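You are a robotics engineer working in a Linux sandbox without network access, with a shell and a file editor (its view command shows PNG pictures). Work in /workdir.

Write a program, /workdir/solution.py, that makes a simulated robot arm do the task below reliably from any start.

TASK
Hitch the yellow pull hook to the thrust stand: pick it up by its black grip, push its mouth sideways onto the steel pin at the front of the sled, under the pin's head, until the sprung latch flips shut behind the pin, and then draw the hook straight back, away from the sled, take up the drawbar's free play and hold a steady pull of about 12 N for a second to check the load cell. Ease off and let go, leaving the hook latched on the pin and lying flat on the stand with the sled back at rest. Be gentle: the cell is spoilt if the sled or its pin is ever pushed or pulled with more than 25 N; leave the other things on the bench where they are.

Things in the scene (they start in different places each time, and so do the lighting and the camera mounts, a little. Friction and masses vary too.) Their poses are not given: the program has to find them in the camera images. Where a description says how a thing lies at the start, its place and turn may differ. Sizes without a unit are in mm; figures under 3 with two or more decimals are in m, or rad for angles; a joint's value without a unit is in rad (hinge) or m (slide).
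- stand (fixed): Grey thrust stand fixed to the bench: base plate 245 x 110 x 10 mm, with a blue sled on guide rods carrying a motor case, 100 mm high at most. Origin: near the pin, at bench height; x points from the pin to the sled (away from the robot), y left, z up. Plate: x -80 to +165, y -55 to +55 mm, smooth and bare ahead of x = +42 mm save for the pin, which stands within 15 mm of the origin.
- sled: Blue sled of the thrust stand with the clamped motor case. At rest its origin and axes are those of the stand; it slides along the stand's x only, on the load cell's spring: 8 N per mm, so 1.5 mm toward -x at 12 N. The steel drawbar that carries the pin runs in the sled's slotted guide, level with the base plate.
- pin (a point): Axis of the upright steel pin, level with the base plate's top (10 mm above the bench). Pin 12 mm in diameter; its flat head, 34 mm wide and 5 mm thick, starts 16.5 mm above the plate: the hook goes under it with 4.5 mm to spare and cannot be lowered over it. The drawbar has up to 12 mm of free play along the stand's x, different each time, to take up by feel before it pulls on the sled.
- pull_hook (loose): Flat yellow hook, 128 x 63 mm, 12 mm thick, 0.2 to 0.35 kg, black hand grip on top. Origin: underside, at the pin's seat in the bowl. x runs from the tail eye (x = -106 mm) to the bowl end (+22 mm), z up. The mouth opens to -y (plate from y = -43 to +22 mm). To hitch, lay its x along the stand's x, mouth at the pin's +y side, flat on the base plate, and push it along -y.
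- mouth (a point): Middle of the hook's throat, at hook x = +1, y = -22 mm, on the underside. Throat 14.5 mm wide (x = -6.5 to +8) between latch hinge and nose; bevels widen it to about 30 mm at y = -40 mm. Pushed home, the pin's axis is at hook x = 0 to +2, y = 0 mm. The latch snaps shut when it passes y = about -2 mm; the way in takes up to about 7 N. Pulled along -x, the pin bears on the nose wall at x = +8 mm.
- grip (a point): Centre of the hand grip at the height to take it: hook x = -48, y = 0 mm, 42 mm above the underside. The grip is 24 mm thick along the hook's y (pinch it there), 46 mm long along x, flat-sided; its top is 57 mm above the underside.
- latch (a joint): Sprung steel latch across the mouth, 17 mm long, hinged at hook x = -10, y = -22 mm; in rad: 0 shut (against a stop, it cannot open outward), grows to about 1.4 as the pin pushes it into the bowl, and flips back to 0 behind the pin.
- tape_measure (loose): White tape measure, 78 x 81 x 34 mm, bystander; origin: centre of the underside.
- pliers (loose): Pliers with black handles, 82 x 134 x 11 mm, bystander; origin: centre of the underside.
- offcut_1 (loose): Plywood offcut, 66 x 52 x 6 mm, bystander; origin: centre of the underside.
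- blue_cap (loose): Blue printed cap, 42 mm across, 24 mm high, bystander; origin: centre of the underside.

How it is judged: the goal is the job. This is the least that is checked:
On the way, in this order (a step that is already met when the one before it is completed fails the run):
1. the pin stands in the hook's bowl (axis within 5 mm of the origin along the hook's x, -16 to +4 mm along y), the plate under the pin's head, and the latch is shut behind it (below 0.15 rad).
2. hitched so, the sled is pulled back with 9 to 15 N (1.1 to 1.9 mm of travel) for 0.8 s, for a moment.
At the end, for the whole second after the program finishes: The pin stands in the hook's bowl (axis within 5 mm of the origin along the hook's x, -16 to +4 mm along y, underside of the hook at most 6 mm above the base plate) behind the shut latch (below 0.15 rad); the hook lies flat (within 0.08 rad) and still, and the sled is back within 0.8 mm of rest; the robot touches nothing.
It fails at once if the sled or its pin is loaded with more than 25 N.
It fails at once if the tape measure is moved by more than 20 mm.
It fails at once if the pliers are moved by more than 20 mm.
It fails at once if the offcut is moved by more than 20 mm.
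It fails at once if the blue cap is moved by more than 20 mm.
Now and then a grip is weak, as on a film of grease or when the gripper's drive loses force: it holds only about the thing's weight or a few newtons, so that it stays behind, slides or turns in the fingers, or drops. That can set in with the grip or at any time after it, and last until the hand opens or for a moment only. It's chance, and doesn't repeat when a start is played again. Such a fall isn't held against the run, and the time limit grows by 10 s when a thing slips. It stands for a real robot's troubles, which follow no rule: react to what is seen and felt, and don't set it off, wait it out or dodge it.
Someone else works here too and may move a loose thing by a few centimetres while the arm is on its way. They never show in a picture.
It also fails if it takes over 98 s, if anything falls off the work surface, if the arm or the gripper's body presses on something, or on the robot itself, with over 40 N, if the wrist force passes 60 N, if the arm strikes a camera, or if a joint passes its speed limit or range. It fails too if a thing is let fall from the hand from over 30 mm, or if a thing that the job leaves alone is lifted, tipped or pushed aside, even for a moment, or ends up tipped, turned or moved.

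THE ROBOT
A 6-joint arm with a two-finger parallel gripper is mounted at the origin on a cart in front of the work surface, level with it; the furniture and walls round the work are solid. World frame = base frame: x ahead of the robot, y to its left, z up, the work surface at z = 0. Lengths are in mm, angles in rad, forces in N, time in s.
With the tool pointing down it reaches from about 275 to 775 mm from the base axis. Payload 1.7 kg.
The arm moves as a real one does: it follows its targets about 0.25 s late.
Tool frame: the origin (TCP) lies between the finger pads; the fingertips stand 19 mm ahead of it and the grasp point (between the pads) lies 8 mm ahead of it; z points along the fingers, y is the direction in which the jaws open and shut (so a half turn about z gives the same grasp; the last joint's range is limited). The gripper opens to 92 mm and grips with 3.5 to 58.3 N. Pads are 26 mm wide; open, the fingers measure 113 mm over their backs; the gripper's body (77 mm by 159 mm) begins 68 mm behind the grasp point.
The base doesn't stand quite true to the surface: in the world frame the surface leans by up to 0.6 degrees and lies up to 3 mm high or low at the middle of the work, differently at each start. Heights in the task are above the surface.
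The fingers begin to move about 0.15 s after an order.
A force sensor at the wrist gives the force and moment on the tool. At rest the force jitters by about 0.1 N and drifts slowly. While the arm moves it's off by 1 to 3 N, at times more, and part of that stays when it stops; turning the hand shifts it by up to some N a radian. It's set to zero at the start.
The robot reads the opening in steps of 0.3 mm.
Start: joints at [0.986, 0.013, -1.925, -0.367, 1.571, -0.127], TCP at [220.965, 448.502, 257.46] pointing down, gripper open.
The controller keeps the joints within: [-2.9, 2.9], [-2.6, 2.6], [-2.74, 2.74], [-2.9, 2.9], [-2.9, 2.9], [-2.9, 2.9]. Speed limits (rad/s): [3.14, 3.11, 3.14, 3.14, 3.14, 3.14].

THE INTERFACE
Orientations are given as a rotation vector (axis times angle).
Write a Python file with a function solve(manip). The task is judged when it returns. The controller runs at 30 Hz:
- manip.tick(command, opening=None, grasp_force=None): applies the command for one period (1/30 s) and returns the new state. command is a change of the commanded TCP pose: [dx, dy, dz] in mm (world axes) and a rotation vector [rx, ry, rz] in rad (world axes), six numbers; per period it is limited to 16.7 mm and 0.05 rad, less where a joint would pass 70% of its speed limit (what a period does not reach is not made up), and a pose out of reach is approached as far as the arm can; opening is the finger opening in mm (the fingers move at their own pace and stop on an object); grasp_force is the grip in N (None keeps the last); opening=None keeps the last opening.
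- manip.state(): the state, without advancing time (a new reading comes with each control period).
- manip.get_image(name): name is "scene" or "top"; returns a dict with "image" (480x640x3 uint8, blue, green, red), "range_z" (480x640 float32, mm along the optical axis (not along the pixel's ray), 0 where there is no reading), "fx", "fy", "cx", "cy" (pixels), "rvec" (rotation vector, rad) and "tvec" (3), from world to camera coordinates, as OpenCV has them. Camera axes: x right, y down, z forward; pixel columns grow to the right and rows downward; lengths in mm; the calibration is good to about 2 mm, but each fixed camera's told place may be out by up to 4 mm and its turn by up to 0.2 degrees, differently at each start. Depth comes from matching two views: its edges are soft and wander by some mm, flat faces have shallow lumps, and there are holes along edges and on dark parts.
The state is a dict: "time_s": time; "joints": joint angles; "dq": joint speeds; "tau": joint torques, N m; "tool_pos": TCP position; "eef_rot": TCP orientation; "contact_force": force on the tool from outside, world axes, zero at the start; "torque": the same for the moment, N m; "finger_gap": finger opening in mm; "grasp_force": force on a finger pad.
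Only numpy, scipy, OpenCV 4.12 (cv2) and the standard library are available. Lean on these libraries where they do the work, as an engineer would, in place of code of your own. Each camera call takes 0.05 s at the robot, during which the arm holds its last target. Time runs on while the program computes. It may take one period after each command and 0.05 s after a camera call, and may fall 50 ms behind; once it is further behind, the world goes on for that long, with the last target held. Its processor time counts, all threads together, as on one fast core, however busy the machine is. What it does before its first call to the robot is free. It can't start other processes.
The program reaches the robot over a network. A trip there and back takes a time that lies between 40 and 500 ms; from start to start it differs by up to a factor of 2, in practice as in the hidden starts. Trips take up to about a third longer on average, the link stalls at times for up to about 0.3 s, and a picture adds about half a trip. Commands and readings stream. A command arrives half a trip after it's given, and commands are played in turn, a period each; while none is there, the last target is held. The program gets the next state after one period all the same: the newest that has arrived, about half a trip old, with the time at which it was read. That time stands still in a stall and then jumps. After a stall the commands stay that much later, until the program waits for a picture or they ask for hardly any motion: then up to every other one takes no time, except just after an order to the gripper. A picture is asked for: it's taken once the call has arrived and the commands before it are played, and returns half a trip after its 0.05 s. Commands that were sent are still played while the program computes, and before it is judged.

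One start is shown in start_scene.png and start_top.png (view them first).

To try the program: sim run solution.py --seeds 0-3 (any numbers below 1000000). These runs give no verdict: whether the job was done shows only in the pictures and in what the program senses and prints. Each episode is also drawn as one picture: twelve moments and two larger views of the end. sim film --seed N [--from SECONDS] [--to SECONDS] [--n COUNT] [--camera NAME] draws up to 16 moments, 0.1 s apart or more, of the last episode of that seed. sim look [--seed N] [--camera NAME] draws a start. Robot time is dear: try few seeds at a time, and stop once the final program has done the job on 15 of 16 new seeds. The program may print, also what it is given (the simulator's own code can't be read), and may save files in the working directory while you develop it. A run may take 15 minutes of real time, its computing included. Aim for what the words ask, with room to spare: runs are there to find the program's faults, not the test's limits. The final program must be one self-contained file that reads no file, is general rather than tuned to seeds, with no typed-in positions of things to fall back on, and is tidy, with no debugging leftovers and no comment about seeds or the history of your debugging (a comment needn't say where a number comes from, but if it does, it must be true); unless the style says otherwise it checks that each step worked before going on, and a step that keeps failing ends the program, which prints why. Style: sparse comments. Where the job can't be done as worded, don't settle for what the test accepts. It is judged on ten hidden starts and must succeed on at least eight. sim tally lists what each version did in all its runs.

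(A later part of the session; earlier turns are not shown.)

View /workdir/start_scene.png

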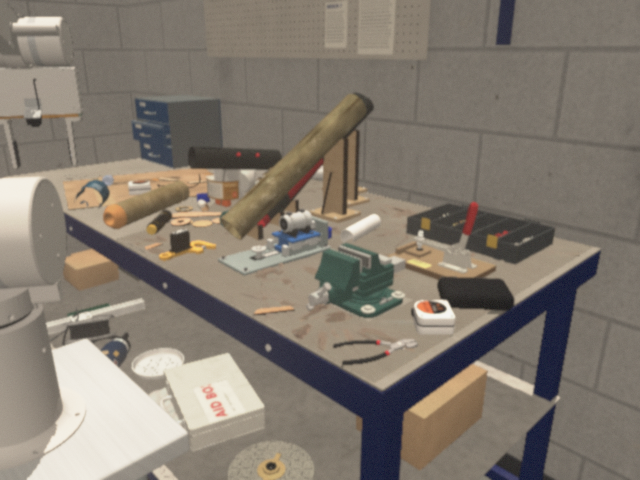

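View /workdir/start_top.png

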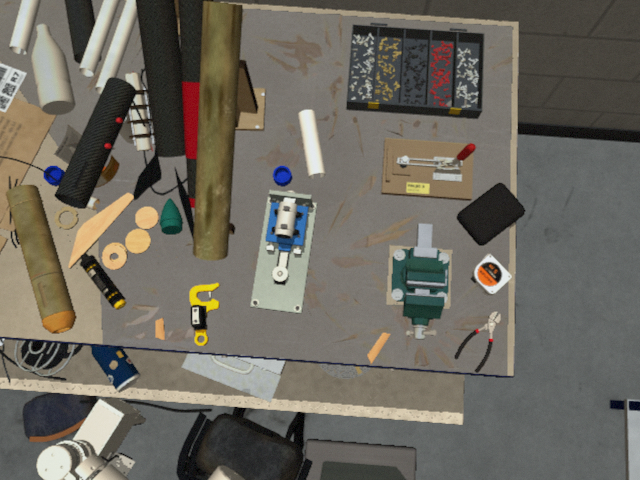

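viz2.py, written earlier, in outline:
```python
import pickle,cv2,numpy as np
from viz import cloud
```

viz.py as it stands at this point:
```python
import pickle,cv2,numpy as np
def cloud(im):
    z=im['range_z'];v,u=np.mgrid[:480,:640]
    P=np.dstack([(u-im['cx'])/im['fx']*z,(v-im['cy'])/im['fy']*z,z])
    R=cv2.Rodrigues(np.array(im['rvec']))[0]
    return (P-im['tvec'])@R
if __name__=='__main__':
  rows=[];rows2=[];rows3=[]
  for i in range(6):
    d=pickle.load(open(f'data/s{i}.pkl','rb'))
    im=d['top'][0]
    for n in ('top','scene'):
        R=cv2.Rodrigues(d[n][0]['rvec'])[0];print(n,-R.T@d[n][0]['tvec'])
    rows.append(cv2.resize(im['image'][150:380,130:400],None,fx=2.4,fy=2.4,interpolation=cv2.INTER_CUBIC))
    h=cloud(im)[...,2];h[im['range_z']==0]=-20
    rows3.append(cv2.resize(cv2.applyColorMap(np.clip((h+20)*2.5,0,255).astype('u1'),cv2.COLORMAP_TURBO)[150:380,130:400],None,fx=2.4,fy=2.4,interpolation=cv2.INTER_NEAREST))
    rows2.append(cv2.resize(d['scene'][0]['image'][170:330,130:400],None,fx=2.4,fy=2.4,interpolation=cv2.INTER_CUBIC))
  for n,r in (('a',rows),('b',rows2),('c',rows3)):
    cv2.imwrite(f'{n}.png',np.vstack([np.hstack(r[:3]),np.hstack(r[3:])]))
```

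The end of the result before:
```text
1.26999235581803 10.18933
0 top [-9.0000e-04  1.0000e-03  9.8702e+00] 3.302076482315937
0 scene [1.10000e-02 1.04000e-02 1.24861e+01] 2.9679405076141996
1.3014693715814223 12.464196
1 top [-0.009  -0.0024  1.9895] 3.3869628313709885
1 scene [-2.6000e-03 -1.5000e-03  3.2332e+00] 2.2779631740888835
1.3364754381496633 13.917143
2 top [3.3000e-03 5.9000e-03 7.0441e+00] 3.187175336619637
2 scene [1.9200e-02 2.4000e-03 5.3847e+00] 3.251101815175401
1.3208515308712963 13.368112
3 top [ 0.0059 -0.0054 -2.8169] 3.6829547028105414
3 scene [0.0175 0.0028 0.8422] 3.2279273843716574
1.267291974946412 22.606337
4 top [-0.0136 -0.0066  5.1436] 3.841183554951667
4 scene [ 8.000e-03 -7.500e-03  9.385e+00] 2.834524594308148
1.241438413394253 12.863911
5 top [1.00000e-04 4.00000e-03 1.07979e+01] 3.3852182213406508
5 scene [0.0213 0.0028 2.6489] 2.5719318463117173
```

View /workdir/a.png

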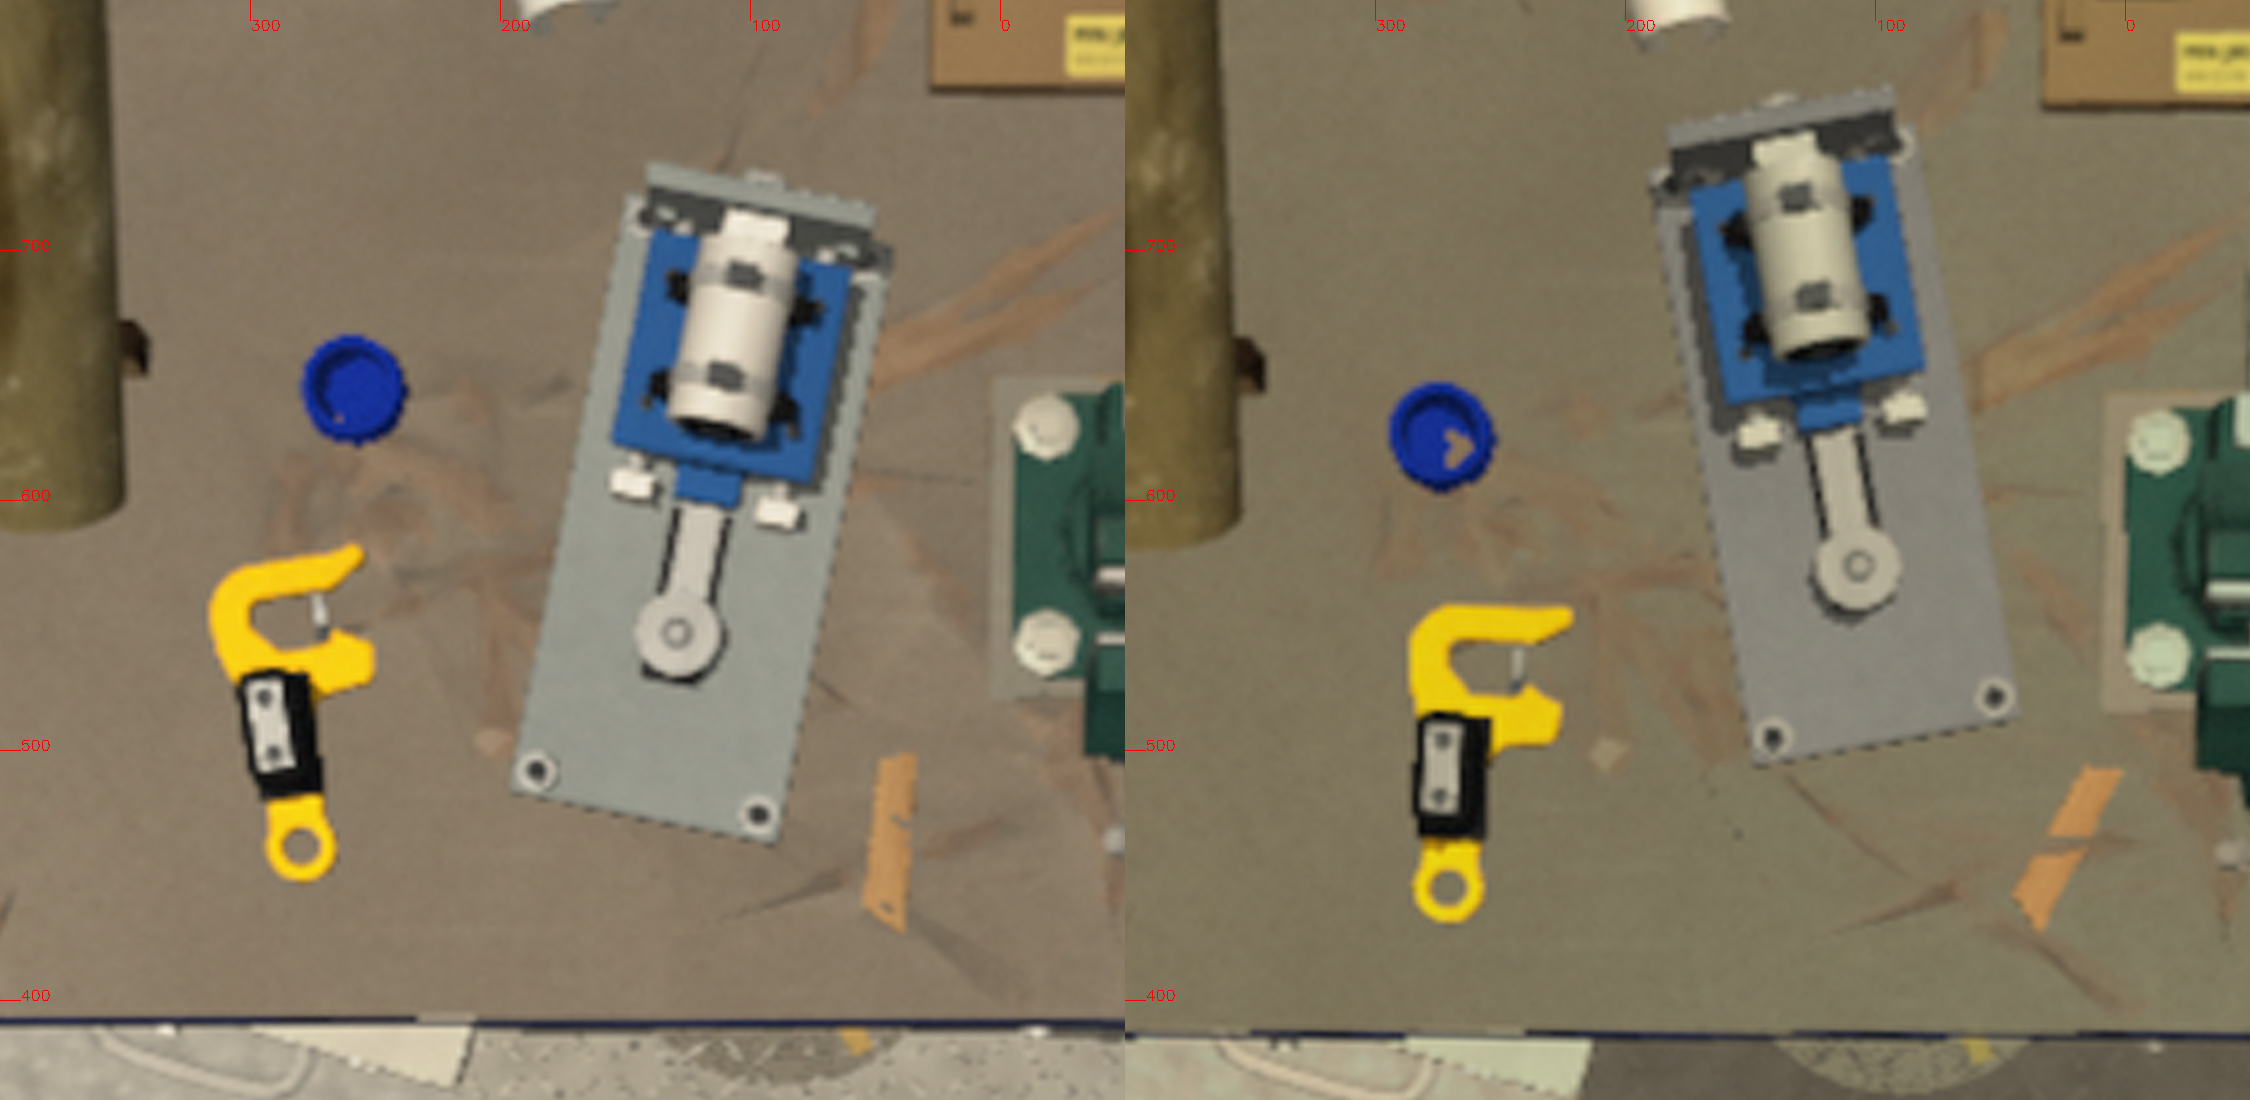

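```bash
cd /workdir; cat > viz3.py <<'E'
import pickle,cv2,numpy as np
from viz2 import ortho
def view(im,img,pose,x0,x1,y0,y1,z,res):
    X,Y=np.meshgrid(np.arange(x1,x0,-res),np.arange(y1,y0,-res),indexing='ij')
    c,s=np.cos(pose[2]),np.sin(pose[2])
    R=cv2.Rodrigues(im['rvec'])[0]
    P=np.dstack([pose[0]+c*X-s*Y,pose[1]+s*X+c*Y,X*0+z])@R.T+im['tvec']
    return cv2.remap(img,(P[...,0]/P[...,2]*im['fx']+im['cx']).astype('f4'),(P[...,1]/P[...,2]*im['fy']+im['cy']).astype('f4'),cv2.INTER_CUBIC)
def yel(img): return np.clip((np.minimum(img[...,2],img[...,1]*1.25)-img[...,0]-60)/110,0,1)
if __name__=='__main__':
  from scipy.optimize import minimize
  D=[pickle.load(open(f'data/s{i}.pkl','rb')) for i in range(6)]
  I=[np.mean([a['image'] for a in d['top']],0).astype('f4') for d in D]
  ref=None;acc=[]
  for i in [1,0,2,3,4,5]:
    im=D[i]['top'][0];img=I[i]
    if ref is None:
        p=np.array([536.5,267.5,-0.03]); ref=yel(view(im,img,p,-115,30,-50,30,6,1))
    else:
        o=yel(ortho(im,img,400,620,150,420,6,1))>.7; r,c=np.nonzero(o)
        best=min((minimize(lambda q:((yel(view(im,img,[q[0],q[1],q[2]/50],-115,30,-50,30,6,1))-ref)**2).sum(),[620-r.mean()+22,420-c.mean()+5,a],method='Powell') for a in(-12,0,12)),key=lambda r:r.fun)
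        p=best.x/[1,1,50]
    print(i,p)
    acc.append(view(im,img,p,-115,30,-50,30,6,.125))
  o=np.clip(np.mean(acc,0),0,255).astype('u1').copy()
  for x in range(-110,30,10): cv2.line(o,(0,(30-x)*8),(640,(30-x)*8),(255,255,255) if x==0 else (255,100,0));cv2.putText(o,str(x),(0,(30-x)*8),0,.5,(0,0,255))
  for y in range(-40,30,10): cv2.line(o,((30-y)*8,0),((30-y)*8,1200),(255,255,255) if y==0 else (255,100,0));cv2.putText(o,str(y),((30-y)*8,15),0,.5,(0,0,255))
  cv2.imwrite('a.png',o)
  m=(yel(np.mean(acc,0))>.4).astype('u1')
  for c in cv2.findContours(m,cv2.RETR_LIST,cv2.CHAIN_APPROX_NONE)[0]:
    a=cv2.approxPolyDP(c,4,True)[:,0]; print(np.c_[30-a[:,1]/8,30-a[:,0]/8].round(1).tolist())
  cv2.imwrite('b.png',np.vstack([np.hstack([np.clip(ortho(D[i]['top'][0],I[i],440,760,30,220,20,.35),0,255).astype('u1') for i in r]) for r in([2,3,4,5],)]))
E
python3 viz3.py
```

View /workdir/a.png

View /workdir/b.png

```text
1 [ 5.365e+02  2.675e+02 -3.000e-02]
0 [5.52391740e+02 2.96676901e+02 1.91421565e-01]
2 [ 5.46358463e+02  3.89725718e+02 -2.77281361e-01]
3 [ 5.47063124e+02  2.97865352e+02 -2.03148052e-01]
4 [ 5.55234500e+02  2.70229045e+02 -1.99234722e-01]
5 [ 5.38418307e+02  2.55497868e+02 -1.76635199e-01]
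[[-84.0, 1.5], [-84.1, -0.6], [-85.5, -3.4], [-90.5, -6.2], [-94.6, -5.6], [-96.9, -4.0], [-98.8, 0.4], [-98.5, 3.4], [-96.9, 6.2], [-92.1, 8.5], [-88.9, 8.0], [-87.0, 6.8], [-84.8, 4.0]]
[[-71.8, 10.4], [-73.6, 11.9], [-79.6, 11.9], [-89.6, 15.4], [-96.2, 14.5], [-100.9, 11.6], [-104.0, 7.1], [-105.5, 0.0], [-104.6, -4.0], [-100.5, -9.8], [-94.5, -12.8], [-88.9, -12.8], [-81.9, -10.5], [-73.9, -10.8], [-72.1, -8.1]]
[[21.5, -44.8], [23.4, -41.4], [21.8, -32.6], [22.8, 2.5], [22.0, 6.1], [19.2, 11.4], [15.8, 15.4], [12.5, 17.8], [6.9, 19.8], [-9.4, 19.5], [-21.5, 15.8], [-22.2, 13.6], [-20.8, 10.1], [-20.6, 4.5], [-22.5, -6.0], [-22.5, -12.9], [-25.1, -14.8], [-34.6, -14.6], [-36.1, -15.9], [-33.1, -23.4], [-32.5, -35.0], [-31.4, -38.2], [-29.0, -40.4], [-25.1, -41.5], [-18.2, -42.2], [-16.2, -41.1], [-9.1, -29.2], [-9.5, -27.5], [-12.8, -25.0], [-13.4, -23.4], [-13.9, -16.2], [-13.2, -6.1], [-3.2, 2.8], [-1.2, 3.8], [2.8, 3.9], [6.1, 2.6], [8.2, -1.0], [7.8, -29.5], [8.4, -31.8], [16.1, -44.8], [18.2, -45.6]]
```

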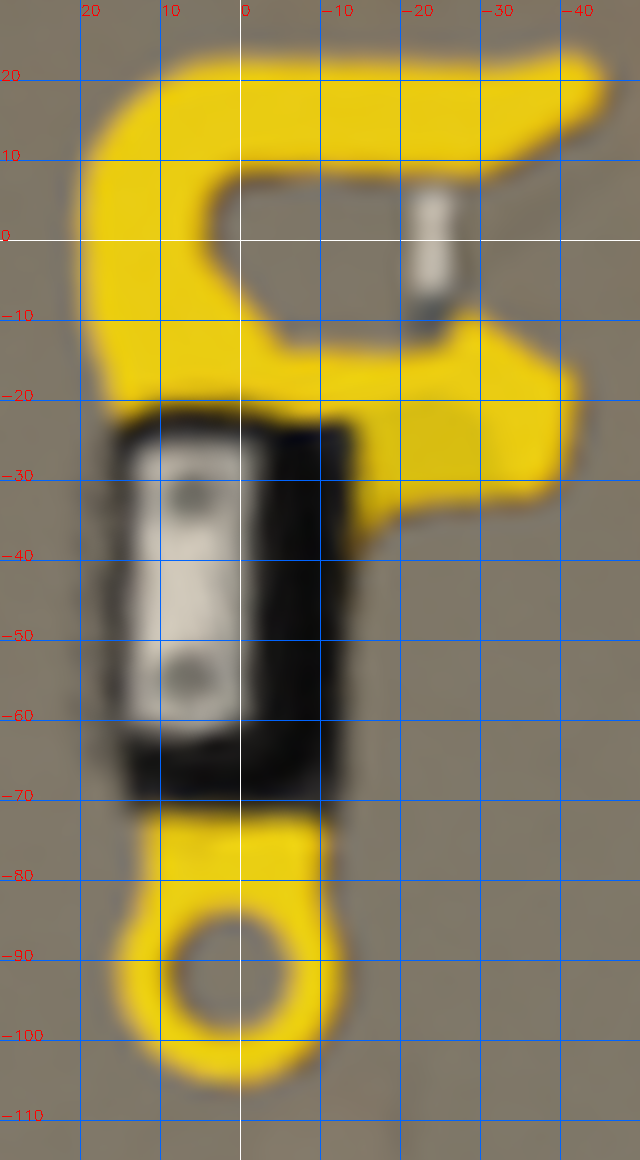

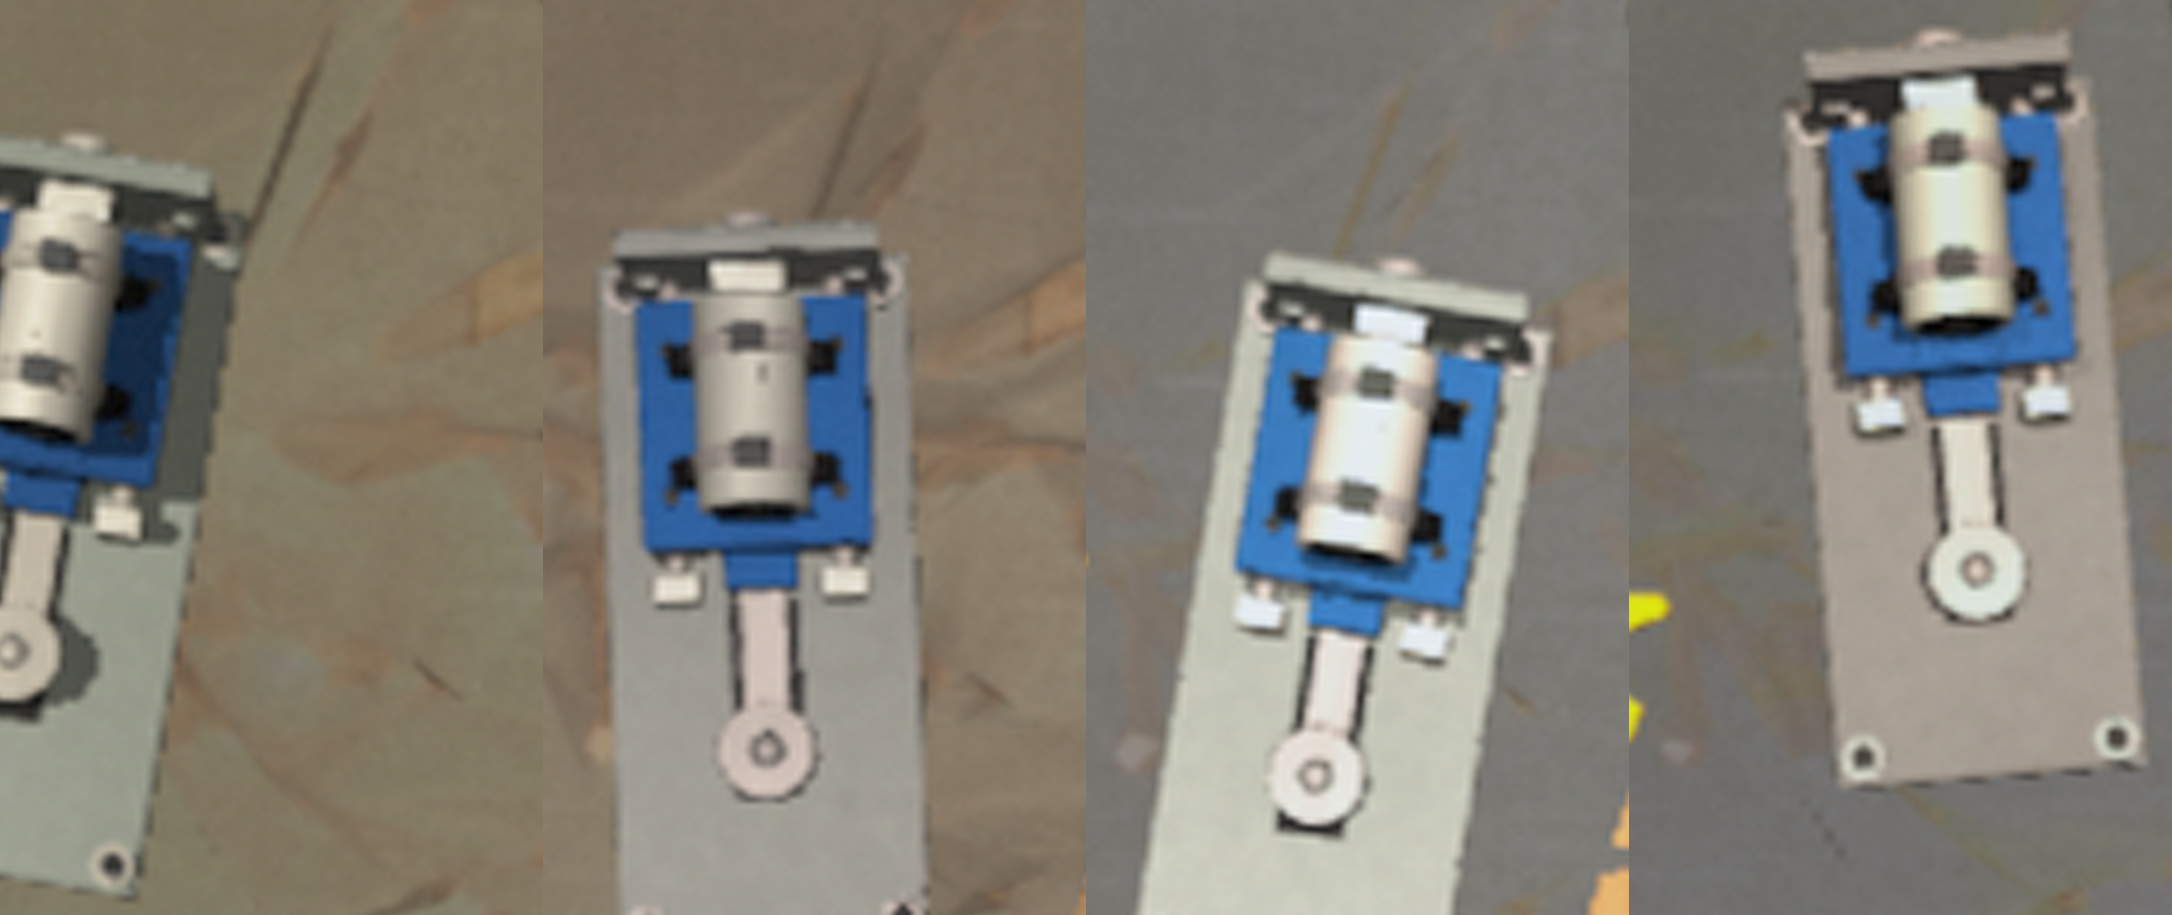

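```bash
cd /workdir; cat > p_vision.py <<'E'
"""Hitch the pull hook to the thrust stand's pin, pull with 12 N, and leave it latched."""
import itertools

import cv2
import numpy as np
from scipy.optimize import least_squares
from scipy.spatial.transform import Rotation

cv2.setNumThreads(1)

DT = 1 / 30
UP = np.array([0.0, 0.0, 1.0])
PLATE_Z, HEAD_Z, SLED_Z = 10.0, 31.5, 42.0
SLED_X = 99.0
BOLTS = np.array([[-70.0, 45.0], [-70.0, -45.0]])
SEARCH = (275, 900, -500, 650)  # world x and y range that is searched


class Failure(Exception):
    """A step did not work; it may be tried again."""


def circle(x, y, r, a0=0.0, a1=2 * np.pi, n=20):
    a = np.linspace(a0, a1, n)
    return np.c_[x + r * np.cos(a), y + r * np.sin(a)]


def box(x, y, z):
    return np.array(list(itertools.product(x, y, z)), float)


def at_height(xy, z):
    return np.c_[xy, np.full(len(xy), z)]


HOOK_OUTLINE = np.vstack([
    [(22, 4), (19.5, 12), (14, 18.5), (6, 21.3), (-4, 21.5), (-12, 20.3), (-22, 16.3), (-36, 12), (-74, 11)],
    circle(-92, 0, 14, 0.9, 2 * np.pi - 0.9, 12),
    [(-74, -11), (-40, -12), (-35, -16), (-33, -22), (-32, -35), (-29, -39), (-17, -40.5), (-7.5, -27),
     (-12.5, -23.5), (-13.5, -15), (-13, -4.5), (-4, 4.8), (0, 6), (5, 4.7), (8, 0), (8, -29),
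     (17, -43), (21, -43), (23.5, -39.5), (22, -31)]])
HOOK_EYE = circle(-92, 0, 7.5, n=12)
HOOK_GRIP = box((-71, -24), (-12, 12), (12, 57))
FINGERS = [box((-14, 14), (0, 13), (-62, 19)), box((-14, 14), (-13, 0), (-62, 19))]
HAND_BODY = box((-40, 40), (-81, 81), (-260, -58))


def frame(p=(0, 0, 0), rotvec=(0, 0, 0)):
    T = np.eye(4)
    T[:3, :3] = Rotation.from_rotvec(rotvec).as_matrix()
    T[:3, 3] = p
    return T


def flat(x, y, z, yaw):
    return frame((x, y, z), (0, 0, yaw))


def inv(T):
    return np.linalg.inv(T)


def apply(T, points):
    return np.asarray(points, float) @ T[:3, :3].T + T[:3, 3]


def rotvec_of(T):
    return Rotation.from_matrix(T[:3, :3]).as_rotvec()


def yaw_of(T):
    return np.arctan2(T[1, 0], T[0, 0])


def tilt_of(T):
    return np.arccos(np.clip(T[2, 2], -1, 1))


class View:
    """One picture. `bias` is where the camera sees a point less where the robot has it."""

    def __init__(self, shot, bias=(0, 0, 0)):
        self.image = shot["image"].astype(np.float32)
        self.depth = shot["range_z"]
        self.f = np.array([shot["fx"], shot["fy"]])
        self.c = np.array([shot["cx"], shot["cy"]])
        self.T = frame(np.ravel(shot["tvec"]), np.ravel(shot["rvec"])) @ frame(bias)
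        blue, green, red = cv2.split(self.image)
        self.yellow = np.minimum((red + green) / 2, 1.25 * np.minimum(red, green)) - blue

    def project(self, points):
        p = apply(self.T, points)
        return p[..., :2] / p[..., 2:] * self.f + self.c

    def plan(self, layer, T, x0, x1, y0, y1, step):
        """Resample a layer on the xy plane of frame T; rows run along x, columns along y."""
        x, y = np.meshgrid(np.arange(x0, x1 + step / 2, step), np.arange(y0, y1 + step / 2, step), indexing="ij")
        uv = self.project(apply(T, np.dstack([x, y, 0 * x]))).astype(np.float32)
        return cv2.remap(layer, uv, None, cv2.INTER_CUBIC)


def find_rings(view, T, radii, shades, reach, step=0.5):
    """Best match to concentric rings within `reach` (x, y) of T's origin: world point and score."""
    half = radii[-1]
    g = np.arange(-half, half + step / 2, step)
    r = np.hypot(*np.meshgrid(g, g))
    pattern = np.float32(shades)[np.minimum(np.searchsorted(radii, r), len(radii) - 1)]
    pattern = cv2.GaussianBlur(pattern, (0, 0), 1.2 / step)
    rx, ry = reach
    grey = view.plan(view.image.mean(2), T, -rx - half, rx + half, -ry - half, ry + half, step)
    score = cv2.matchTemplate(grey, pattern, cv2.TM_CCOEFF_NORMED, mask=np.float32(r <= half))
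    _, best, _, (j, i) = cv2.minMaxLoc(np.nan_to_num(score, posinf=0, neginf=0))
    return apply(T, [i * step - rx, j * step - ry, 0]), best


def find_stand(view):
    """The stand's frame, from the blue sled and the two front bolts."""
    x0, _, y0, _ = SEARCH
    step = 1.5
    blue, green, red = cv2.split(view.plan(view.image, frame((0, 0, SLED_Z)), *SEARCH, step))
    mask = np.uint8((blue > 1.5 * red + 15) & (blue > green + 8) & (green > 0.38 * blue))
    mask = cv2.morphologyEx(mask, cv2.MORPH_OPEN, np.ones((2, 2)))
    mask = cv2.morphologyEx(mask, cv2.MORPH_CLOSE, np.ones((5, 5)))
    best, stand = 0.6, None
    for outline in cv2.findContours(mask, cv2.RETR_EXTERNAL, cv2.CHAIN_APPROX_SIMPLE)[0]:
        (j, i), size, angle = cv2.minAreaRect(outline)
        if not 65 < min(size) * step <= max(size) * step < 125:
            continue
        sled = np.array([x0 + i * step, y0 + j * step])
        for quarter in range(4):
            guess = flat(*sled, PLATE_Z + 1, quarter * np.pi / 2 - np.radians(angle)) @ frame((-SLED_X, 0, 0))
            if guess[:2, 0] @ sled < 0:
                continue
            (a, sa), (b, sb) = [find_rings(view, guess @ frame((*bolt, 0)), (3.7, 8, 9.5), (0, 1, 0.7), (16, 20))
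                                for bolt in BOLTS]
            if min(sa, sb) > best and abs(np.linalg.norm(a - b) - 90) < 4:
                best, middle = min(sa, sb), (a + b)[:2] / 2
                axis = sled - middle
                stand = flat(*middle, 0, np.arctan2(axis[1], axis[0])) @ frame((-BOLTS[0, 0], 0, 0))
    if stand is None:
        raise Failure("the stand is not seen")
    return stand


def find_pin(view, stand):
    """The pin's axis at the plate's top, from the ring in the middle of its head."""
    p, score = find_rings(view, stand @ frame((0, 0, HEAD_Z)), (3.8, 6.2, 13), (1, 0, 1), (18, 4))
    if score < 0.55:
        raise Failure("the pin is not seen")
    return p - (HEAD_Z - PLATE_Z) * UP


class Silhouette:
    """Compares the hook's outline at a pose near `guess` with the yellow in a view."""
    FINE = 4

    def __init__(self, view, guess, screens):
        self.view = view
        uv = view.project(apply(guess, box((-106, 24), (-43, 22), (0, 30))))
        self.lo = np.clip(uv.min(0) - 8, 0, (620, 460)).astype(int)
        hi = np.clip(uv.max(0) + 8, self.lo + 16, (640, 480)).astype(int)
        window = np.s_[self.lo[1]:hi[1], self.lo[0]:hi[0]]
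        yellow = view.yellow[window]
        ground = np.clip(np.median(yellow), 0, 45)
        full = np.maximum(cv2.dilate(yellow, np.ones((5, 5))), ground + 85)
        self.seen = np.clip((yellow - ground) / (full - ground) * 1.6 - 0.3, 0, 1)
        depth = view.depth[window]
        hidden = np.uint8((depth > 0) & (depth < apply(view.T @ guess, [-42, 0, 6])[2] - 90))
        for screen in screens:
            cv2.fillConvexPoly(hidden, cv2.convexHull(np.int32(np.rint(view.project(screen) - self.lo))), 1)
        self.weight = 1.0 - cv2.dilate(hidden, np.ones((3, 3)))

    def draw(self, T):
        def pixels(points):
            uv = (self.view.project(apply(T, points)) - self.lo + 0.5) * self.FINE - 0.5
            return np.int32(np.rint(np.clip(uv, -4000, 4000) * 16))

        h, w = self.seen.shape
        canvas = np.zeros((h * self.FINE, w * self.FINE), np.uint8)
        for z in np.linspace(0, 12, 5):
            cv2.fillPoly(canvas, [pixels(at_height(HOOK_OUTLINE, z)), pixels(at_height(HOOK_EYE, z))], 255, shift=4)
        cv2.fillConvexPoly(canvas, cv2.convexHull(pixels(HOOK_GRIP)), 0, shift=4)
        cover = cv2.resize(np.float32(canvas) / 255, (w, h), interpolation=cv2.INTER_AREA)
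        return np.clip(cv2.GaussianBlur(cover, (0, 0), 0.7) * 1.6 - 0.3, 0, 1)

    def residual(self, T, blur):
        return cv2.GaussianBlur((self.draw(T) - self.seen) * self.weight, (0, 0), blur).ravel()

    def overlap(self, T):
        drawn = self.draw(T) * self.weight
        near = cv2.dilate(np.uint8(drawn > 0.5), np.ones((7, 7)))
        seen = self.seen * self.weight * near
        return np.minimum(drawn, seen).sum() / max(np.maximum(drawn, seen).sum(), 30)


def fit_hook(views, guess, free, screens=(), blurs=(2.0, 0.6)):
    """Refine the hook's pose. `free` picks from its x, y, z, roll, pitch, yaw. Gives pose and worst overlap."""
    shapes = [Silhouette(v, guess, screens) for v in views]
    pivot = frame((-45, 0, 6))
    free = list(free)

    def pose(q):
        d = np.zeros(6)
        d[free] = q
        return guess @ pivot @ frame(d[:3], d[3:] / 50) @ inv(pivot)

    def residual(q, blur):
        return np.concatenate([s.residual(pose(q), blur) for s in shapes] + [0.02 * q])

    def jacobian(q, blur):
        return np.array([residual(q + e, blur) - residual(q - e, blur) for e in 0.5 * np.eye(len(q))]).T

    q = np.zeros(len(free))
    for blur in blurs:
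        q = least_squares(residual, q, jacobian, args=(blur,), method="lm", max_nfev=7, ftol=3e-3).x
    return pose(q), min(s.overlap(pose(q)) for s in shapes)


def search_hook(view, screens=()):
    """Rough pose of the upright hook, anywhere on the bench."""
    x0, _, y0, _ = SEARCH
    step, half = 3.0, 27
    yellow = np.clip((view.plan(view.yellow, frame((0, 0, 8)), *SEARCH, step) - 70) / 50, 0, 1)
    best = (-np.inf, None)
    for yaw in np.arange(-np.pi, np.pi, np.pi / 24):
        T = flat(0, 0, 0, yaw) @ frame((42, 0, 0))

        def cells(xy):
            return np.int32(np.rint((apply(T, at_height(xy, 0))[:, 1::-1] / step + half) * 16))

        pattern = np.zeros((2 * half + 1,) * 2, np.uint8)
        cv2.fillPoly(pattern, [cells(HOOK_OUTLINE), cells(HOOK_EYE)], 1, shift=4)
        cv2.fillConvexPoly(pattern, cv2.convexHull(cells(HOOK_GRIP[:, :2])), 0, shift=4)
        pattern = np.float32(1.5 * pattern - 0.5 * cv2.dilate(pattern, np.ones((7, 7))))
        _, score, _, (j, i) = cv2.minMaxLoc(cv2.filter2D(yellow, -1, pattern, borderType=cv2.BORDER_CONSTANT))
        if score > best[0]:
            best = (score, frame((x0 + i * step, y0 + j * step, 0)) @ T)
    return best[1]
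E
cat > t1.py <<'E'
import pickle,time
from p_vision import *
def overlay(v,T,screens=()):
    s=Silhouette(v,T,screens);h,w=s.seen.shape
    a=v.image[s.lo[1]:s.lo[1]+h,s.lo[0]:s.lo[0]+w]
    b=np.dstack([(1-s.weight)*120,s.seen*255,s.draw(T)*255])
    o=np.zeros((90,200,3),'u1');c=np.hstack([a,b])[:90,:200];o[:c.shape[0],:c.shape[1]]=c
    return cv2.resize(o,None,fx=3,fy=3,interpolation=cv2.INTER_NEAREST)
if __name__=='__main__':
  out=[]
  for i in range(6):
    d=pickle.load(open(f'data/s{i}.pkl','rb'))
    for k in range(2):
        v=View(d['top'][k]);t=time.time()
        S=find_stand(v);p=find_pin(v,S);t1=time.time()
        sc=find_rings(v, S @ frame((0, 0, HEAD_Z)), (3.8, 6.2, 13), (1, 0, 1), (18, 4))[1]
        g=search_hook(v);t2=time.time();H,ov=fit_hook([v],g,(0,1,5));t3=time.time()
        w=View(d['scene'][k]);H2,ov2=fit_hook([w],H,(0,1,5))
        print(i,S[:2,3].round(1),round(yaw_of(S),3),apply(inv(S),p).round(1),round(sc,2),H[:2,3].round(1),round(yaw_of(H),3),round(ov,2),'|',(H2-H)[:2,3].round(1),round(yaw_of(H2),3),round(ov2,2),np.round([t1-t,t2-t1,t3-t2],2))
    P=v.plan(v.image,S@frame((0,0,10)),-90,180,-70,70,.5)[::-1,::-1].clip(0,255).astype('u1').copy()
    cv2.rectangle(P,(30,30),(250,520),(0,0,255));cv2.line(P,(140,0),(140,540),(0,0,255))
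    out.append(np.hstack([np.vstack([overlay(v,H),overlay(w,H2)])[:,:440],P[:540]]))
  cv2.imwrite('a.png',np.vstack([np.hstack(out[:3]),np.hstack(out[3:])]))
E
OMP_NUM_THREADS=1 python3 t1.py
```

View /workdir/a.png

```text
0 [551.9 128. ] -0.187 [-7.5 -0.5 10. ] 0.95 [552.4 295.2] 0.166 0.78 | [12.4 24.1] 0.209 0.73 [0.12 0.23 0.03]
0 [551.8 128.1] -0.187 [-7.5 -0.5 10. ] 0.96 [552.4 295.5] 0.171 0.78 | [11.5 22.3] 0.212 0.73 [0.1  0.23 0.04]
1 [582.1 109.6] 0.187 [-11.5  -1.   10. ] 0.96 [536.4 266. ] -0.054 0.8 | [8.2 2.6] -0.038 0.8 [0.12 0.37 0.08]
1 [582.1 109.6] 0.187 [-11.5  -1.   10. ] 0.96 [536.4 266. ] -0.053 0.8 | [8.2 2.6] -0.039 0.8 [0.11 0.37 0.07]
2 [534.7 214.9] -0.155 [-4.  0. 10.] 0.89 [546.2 388. ] -0.298 0.74 | [ 2.3 14.8] -0.313 0.7 [0.12 0.38 0.06]
2 [534.5 215. ] -0.155 [-4.  -0.5 10. ] 0.89 [546.2 388. ] -0.304 0.74 | [ 0.7 10.9] -0.357 0.7 [0.13 0.38 0.07]
3 [507.8 142.5] 0.044 [-11.  -1.  10.] 0.94 [547. 296.] -0.235 0.75 | [-0.7  6. ] -0.186 0.6 [0.12 0.37 0.05]
3 [507.9 142.4] 0.043 [-11.   -0.5  10. ] 0.94 [547. 296.] -0.235 0.75 | [-1.9  7. ] -0.145 0.6 [0.12 0.38 0.05]
4 [493.7 138.9] -0.162 [-6.  -0.5 10. ] 0.96 [555.1 268.8] -0.225 0.82 | [ 8.4 15.1] -0.177 0.65 [0.12 0.37 0.06]
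4 [493.7 138.9] -0.162 [-6.  -0.5 10. ] 0.96 [555.1 268.7] -0.225 0.82 | [ 9.1 16.7] -0.162 0.65 [0.12 0.37 0.07]
5 [569.5  99.9] 0.089 [-10.5  -0.5  10. ] 0.94 [538.2 253.8] -0.204 0.81 | [ 5.6 10. ] -0.188 0.67 [0.12 0.37 0.07]
5 [569.5  99.9] 0.089 [-10.5  -0.5  10. ] 0.94 [538.2 254.1] -0.199 0.81 | [4.1 8.2] -0.182 0.68 [0.12 0.37 0.07]
```

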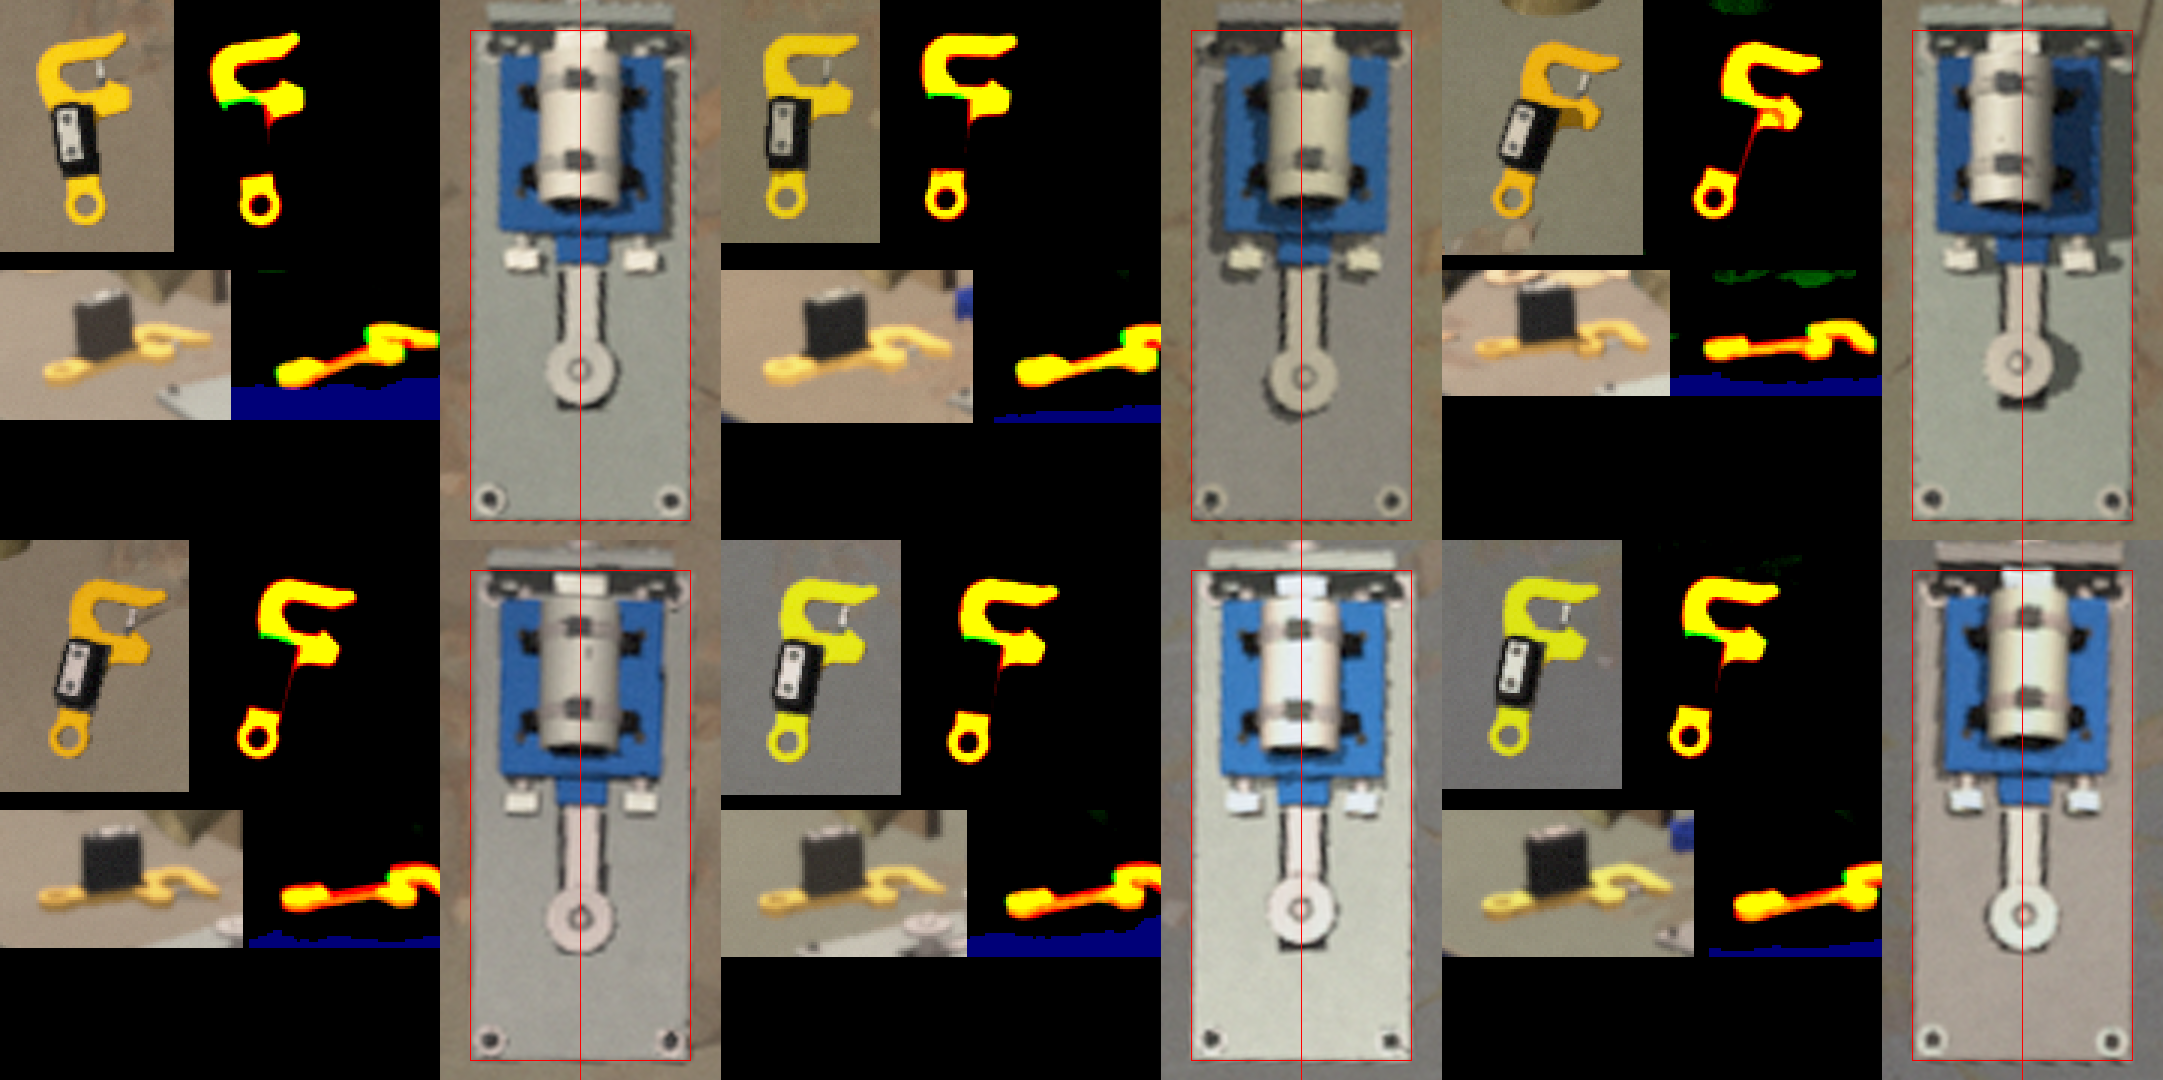

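```bash
cd /workdir; python3 - <<'E'
s=open('p_vision.py').read()
s=s.replace("""        self.yellow = np.minimum((red + green) / 2, 1.25 * np.minimum(red, green)) - blue
""","""        warm = np.minimum((red + green) / 2, 1.25 * np.minimum(red, green))
        self.yellow = (warm - blue) / (warm + 50)
""")
s=s.replace("""        ground = np.clip(np.median(yellow), 0, 45)
        full = np.maximum(cv2.dilate(yellow, np.ones((5, 5))), ground + 85)
""","""        ground = np.clip(np.median(yellow), 0, 0.25)
        full = max(np.percentile(yellow, 98), ground + 0.25)
""")
s=s.replace("step) - 70) / 50, 0, 1)","step) - 0.4) / 0.2, 0, 1)")
s=s.replace("HOOK_GRIP = box((-71, -24), (-12, 12), (12, 57))","HOOK_GRIP = np.vstack([box((-71, -25), (-11, 11), (12, 50)), box((-68, -28), (-9, 9), (57,))])")
open('p_vision.py','w').write(s)
E
OMP_NUM_THREADS=1 python3 t1.py
cat > p_exp.py <<'E'
import pickle,time
LEAN=0.45
GRASP=frame((-48,0,40))@frame(rotvec=(0,-LEAN,0))@frame(rotvec=(np.pi,0,0))@frame((0,0,-8))
class Arm:
    def __init__(s,m):
        s.m=m;s.s=m.state();s.cmd=s.pose();s.log=[];s.tag='';s.pics=[]
    def pose(s): return frame(s.s['tool_pos'],s.s['eef_rot'])
    def tick(s,T=None,**k):
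        T=s.cmd if T is None else T
        s.s=s.m.tick(np.r_[T[:3,3]-s.cmd[:3,3],rotvec_of(T@inv(s.cmd))],**k);s.cmd=T
        s.log.append((s.tag,T,s.s))
    def wait(s,t,**k):
        for i in range(int(t/DT)): s.tick(**k)
    def move(s,T,v,**k):
        A=s.cmd;d=T[:3,3]-A[:3,3];r=rotvec_of(T@inv(A))
        n=int(max(np.linalg.norm(d)/v,np.linalg.norm(r)/0.5,.4)/DT)
        for u in np.arange(1,n+1)/n:
            u=u*u*(3-2*u);B=frame(rotvec=r*u)@A;B[:3,3]=A[:3,3]+d*u;s.tick(B,**k)
    def look(s):
        p=[s.m.get_image(n) for n in('top','scene')];s.s=s.m.state();s.pics.append((s.tag,p,s.s));return [View(a) for a in p]
    def creep(s,d,v,dist,F):
        f0=s.s['contact_force'].copy()
        for i in range(int(dist/v/DT)):
            s.tick(frame(d*v*DT)@s.cmd)
            if -(s.s['contact_force']-f0)@d>F: return True
def solve(m):
    a=Arm(m)
    try: run(a)
    finally: pickle.dump((a.log,a.pics),open('data/e_%d.pkl'%(a.pics[0][1][0]['tvec'][0]*100),'wb'))
def run(a):
    top,sc=a.look();S=find_stand(top);pin=find_pin(top,S);H,_=fit_hook([top],search_hook(top),(0,1,5))
    print(top.T[0,3])
    a.tag='hover';a.move(frame((0,0,60))@H@GRASP,150,opening=70);a.wait(.6);top,_=a.look()
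    H,o=fit_hook([top],search_hook(top),(0,1,5));print(H[:3,3],o)
    a.tag='down';a.move(H@GRASP,60);a.wait(.6);a.look()
    a.tag='close';a.wait(1.5,opening=0,grasp_force=50);a.look()
    a.tag='lift';a.move(frame((0,0,22))@a.cmd,30);a.wait(.8);a.look()
    P=flat(*pin,yaw_of(S))
    a.tag='carry';a.move(P@frame((-1,60,12))@GRASP,80);a.wait(.8);top,_=a.look()
    T=a.pose();scr=[apply(T,HAND_BODY)]
    H2,o=fit_hook([top],T@inv(GRASP),(0,1,5),scr);e=inv(P)@H2;print(e[:3,3],yaw_of(e),o)
    a.move(frame(P[:3,0]*(-1-e[0,3]))@a.cmd,20)
    a.tag='touch';print(a.creep(-UP,3,20,4));a.wait(.8);a.tag='up';a.creep(UP,2,3,99);a.wait(.6);a.look()
    a.tag='in1';print(a.creep(-P[:3,1],10,e[1,3]-30,5));a.wait(.5);a.look()
    a.tag='in2';print(a.creep(-P[:3,1],2.5,36,10));a.wait(.8);a.look()
    a.tag='back';a.creep(P[:3,1],2,3,99);a.wait(1);a.look()
    a.tag='pull';print(a.creep(-P[:3,0],1.5,22,8));a.wait(2);a.look()
    a.tag='ease';a.creep(P[:3,0],2,4,99);a.wait(1)
    a.tag='set';a.creep(-UP,2,5,2);a.tag='open';a.wait(1,opening=60);a.move(frame((0,0,80))@a.cmd,80);a.wait(.5);a.look()
E
cat p_vision.py p_exp.py > exp.py; sim run exp.py --seeds 0-1; ls data pics
```

```text
0 [551.9 128. ] -0.187 [-7.5 -0.5 10. ] 0.95 [552.6 295. ] 0.164 0.84 | [11.4 22. ] 0.189 0.84 [0.15 0.36 0.08]
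0 [551.8 128.1] -0.187 [-7.5 -0.5 10. ] 0.96 [552.6 295.3] 0.168 0.84 | [11.2 21.7] 0.195 0.84 [0.15 0.36 0.07]
1 [582.1 109.6] 0.187 [-11.5  -1.   10. ] 0.96 [536.7 265.8] -0.056 0.86 | [8.3 1.8] -0.06 0.86 [0.12 0.37 0.08]
1 [582.1 109.6] 0.187 [-11.5  -1.   10. ] 0.96 [536.4 265.9] -0.048 0.85 | [8.5 2.1] -0.048 0.86 [0.13 0.37 0.05]
2 [534.7 214.9] -0.155 [-4.  0. 10.] 0.89 [546.4 387.3] -0.309 0.79 | [ 1.3 12.8] -0.343 0.82 [0.12 0.36 0.07]
2 [534.5 215. ] -0.155 [-4.  -0.5 10. ] 0.89 [546.4 387.3] -0.308 0.79 | [ 1.7 13.7] -0.327 0.81 [0.12 0.37 0.08]
3 [507.8 142.5] 0.044 [-11.  -1.  10.] 0.94 [547.  295.8] -0.235 0.8 | [-2.3  4.1] -0.174 0.76 [0.1  0.29 0.03]
3 [507.9 142.4] 0.043 [-11.   -0.5  10. ] 0.94 [546.8 296. ] -0.232 0.8 | [-3.1  5.5] -0.139 0.76 [0.1  0.27 0.04]
4 [493.7 138.9] -0.162 [-6.  -0.5 10. ] 0.96 [555.2 268.2] -0.227 0.87 | [ 8.8 17.4] -0.173 0.79 [0.1  0.23 0.04]
4 [493.7 138.9] -0.162 [-6.  -0.5 10. ] 0.96 [555.2 268.2] -0.23 0.87 | [ 8.1 15.9] -0.19 0.79 [0.1  0.26 0.03]
5 [569.5  99.9] 0.089 [-10.5  -0.5  10. ] 0.94 [538.4 253.7] -0.208 0.86 | [4.3 7.3] -0.199 0.82 [0.08 0.24 0.04]
5 [569.5  99.9] 0.089 [-10.5  -0.5  10. ] 0.94 [538.4 253.7] -0.207 0.86 | [4.4 7.3] -0.198 0.82 [0.09 0.26 0.03]
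seed 0: ran (60.13 s, 0.61 s of it while the program computed)
  peaks (forces smoothed over 0.04 s; joint_speed as a share of its limit): {'wrist_N': 19.55, 'joint_speed': 0.28}
  printed:
    116.9235825398578
    [552.04809764 294.847181     0.        ] 0.8436409865422017
    [-1.79431824 61.36078716 12.58285288] 0.008077646583588446 0.9112109672130467
    True
    None
    True
    True
seed 1: ran (57.54 s, 0.73 s of it while the program computed)
  peaks (forces smoothed over 0.04 s; joint_speed as a share of its limit): {'wrist_N': 16.28, 'joint_speed': 0.27}
  printed:
    111.0657813115176
    [535.83185932 265.63025253   0.        ] 0.8628678616830537
    [ 0.76609022 64.89746532 12.5824378 ] -0.0094824643297043 0.9136606506511327
    True
    None
    True
    True
seed 0 drawn, picture: /workdir/pics/film_8_0.png
seed 1 drawn, picture: /workdir/pics/film_8_1.png
2 run
data:
e_11106.pkl
e_11692.pkl
s0.pkl
s1.pkl
s2.pkl
s3.pkl
s4.pkl
s5.pkl

pics:
film_8_0.png
film_8_1.png
```

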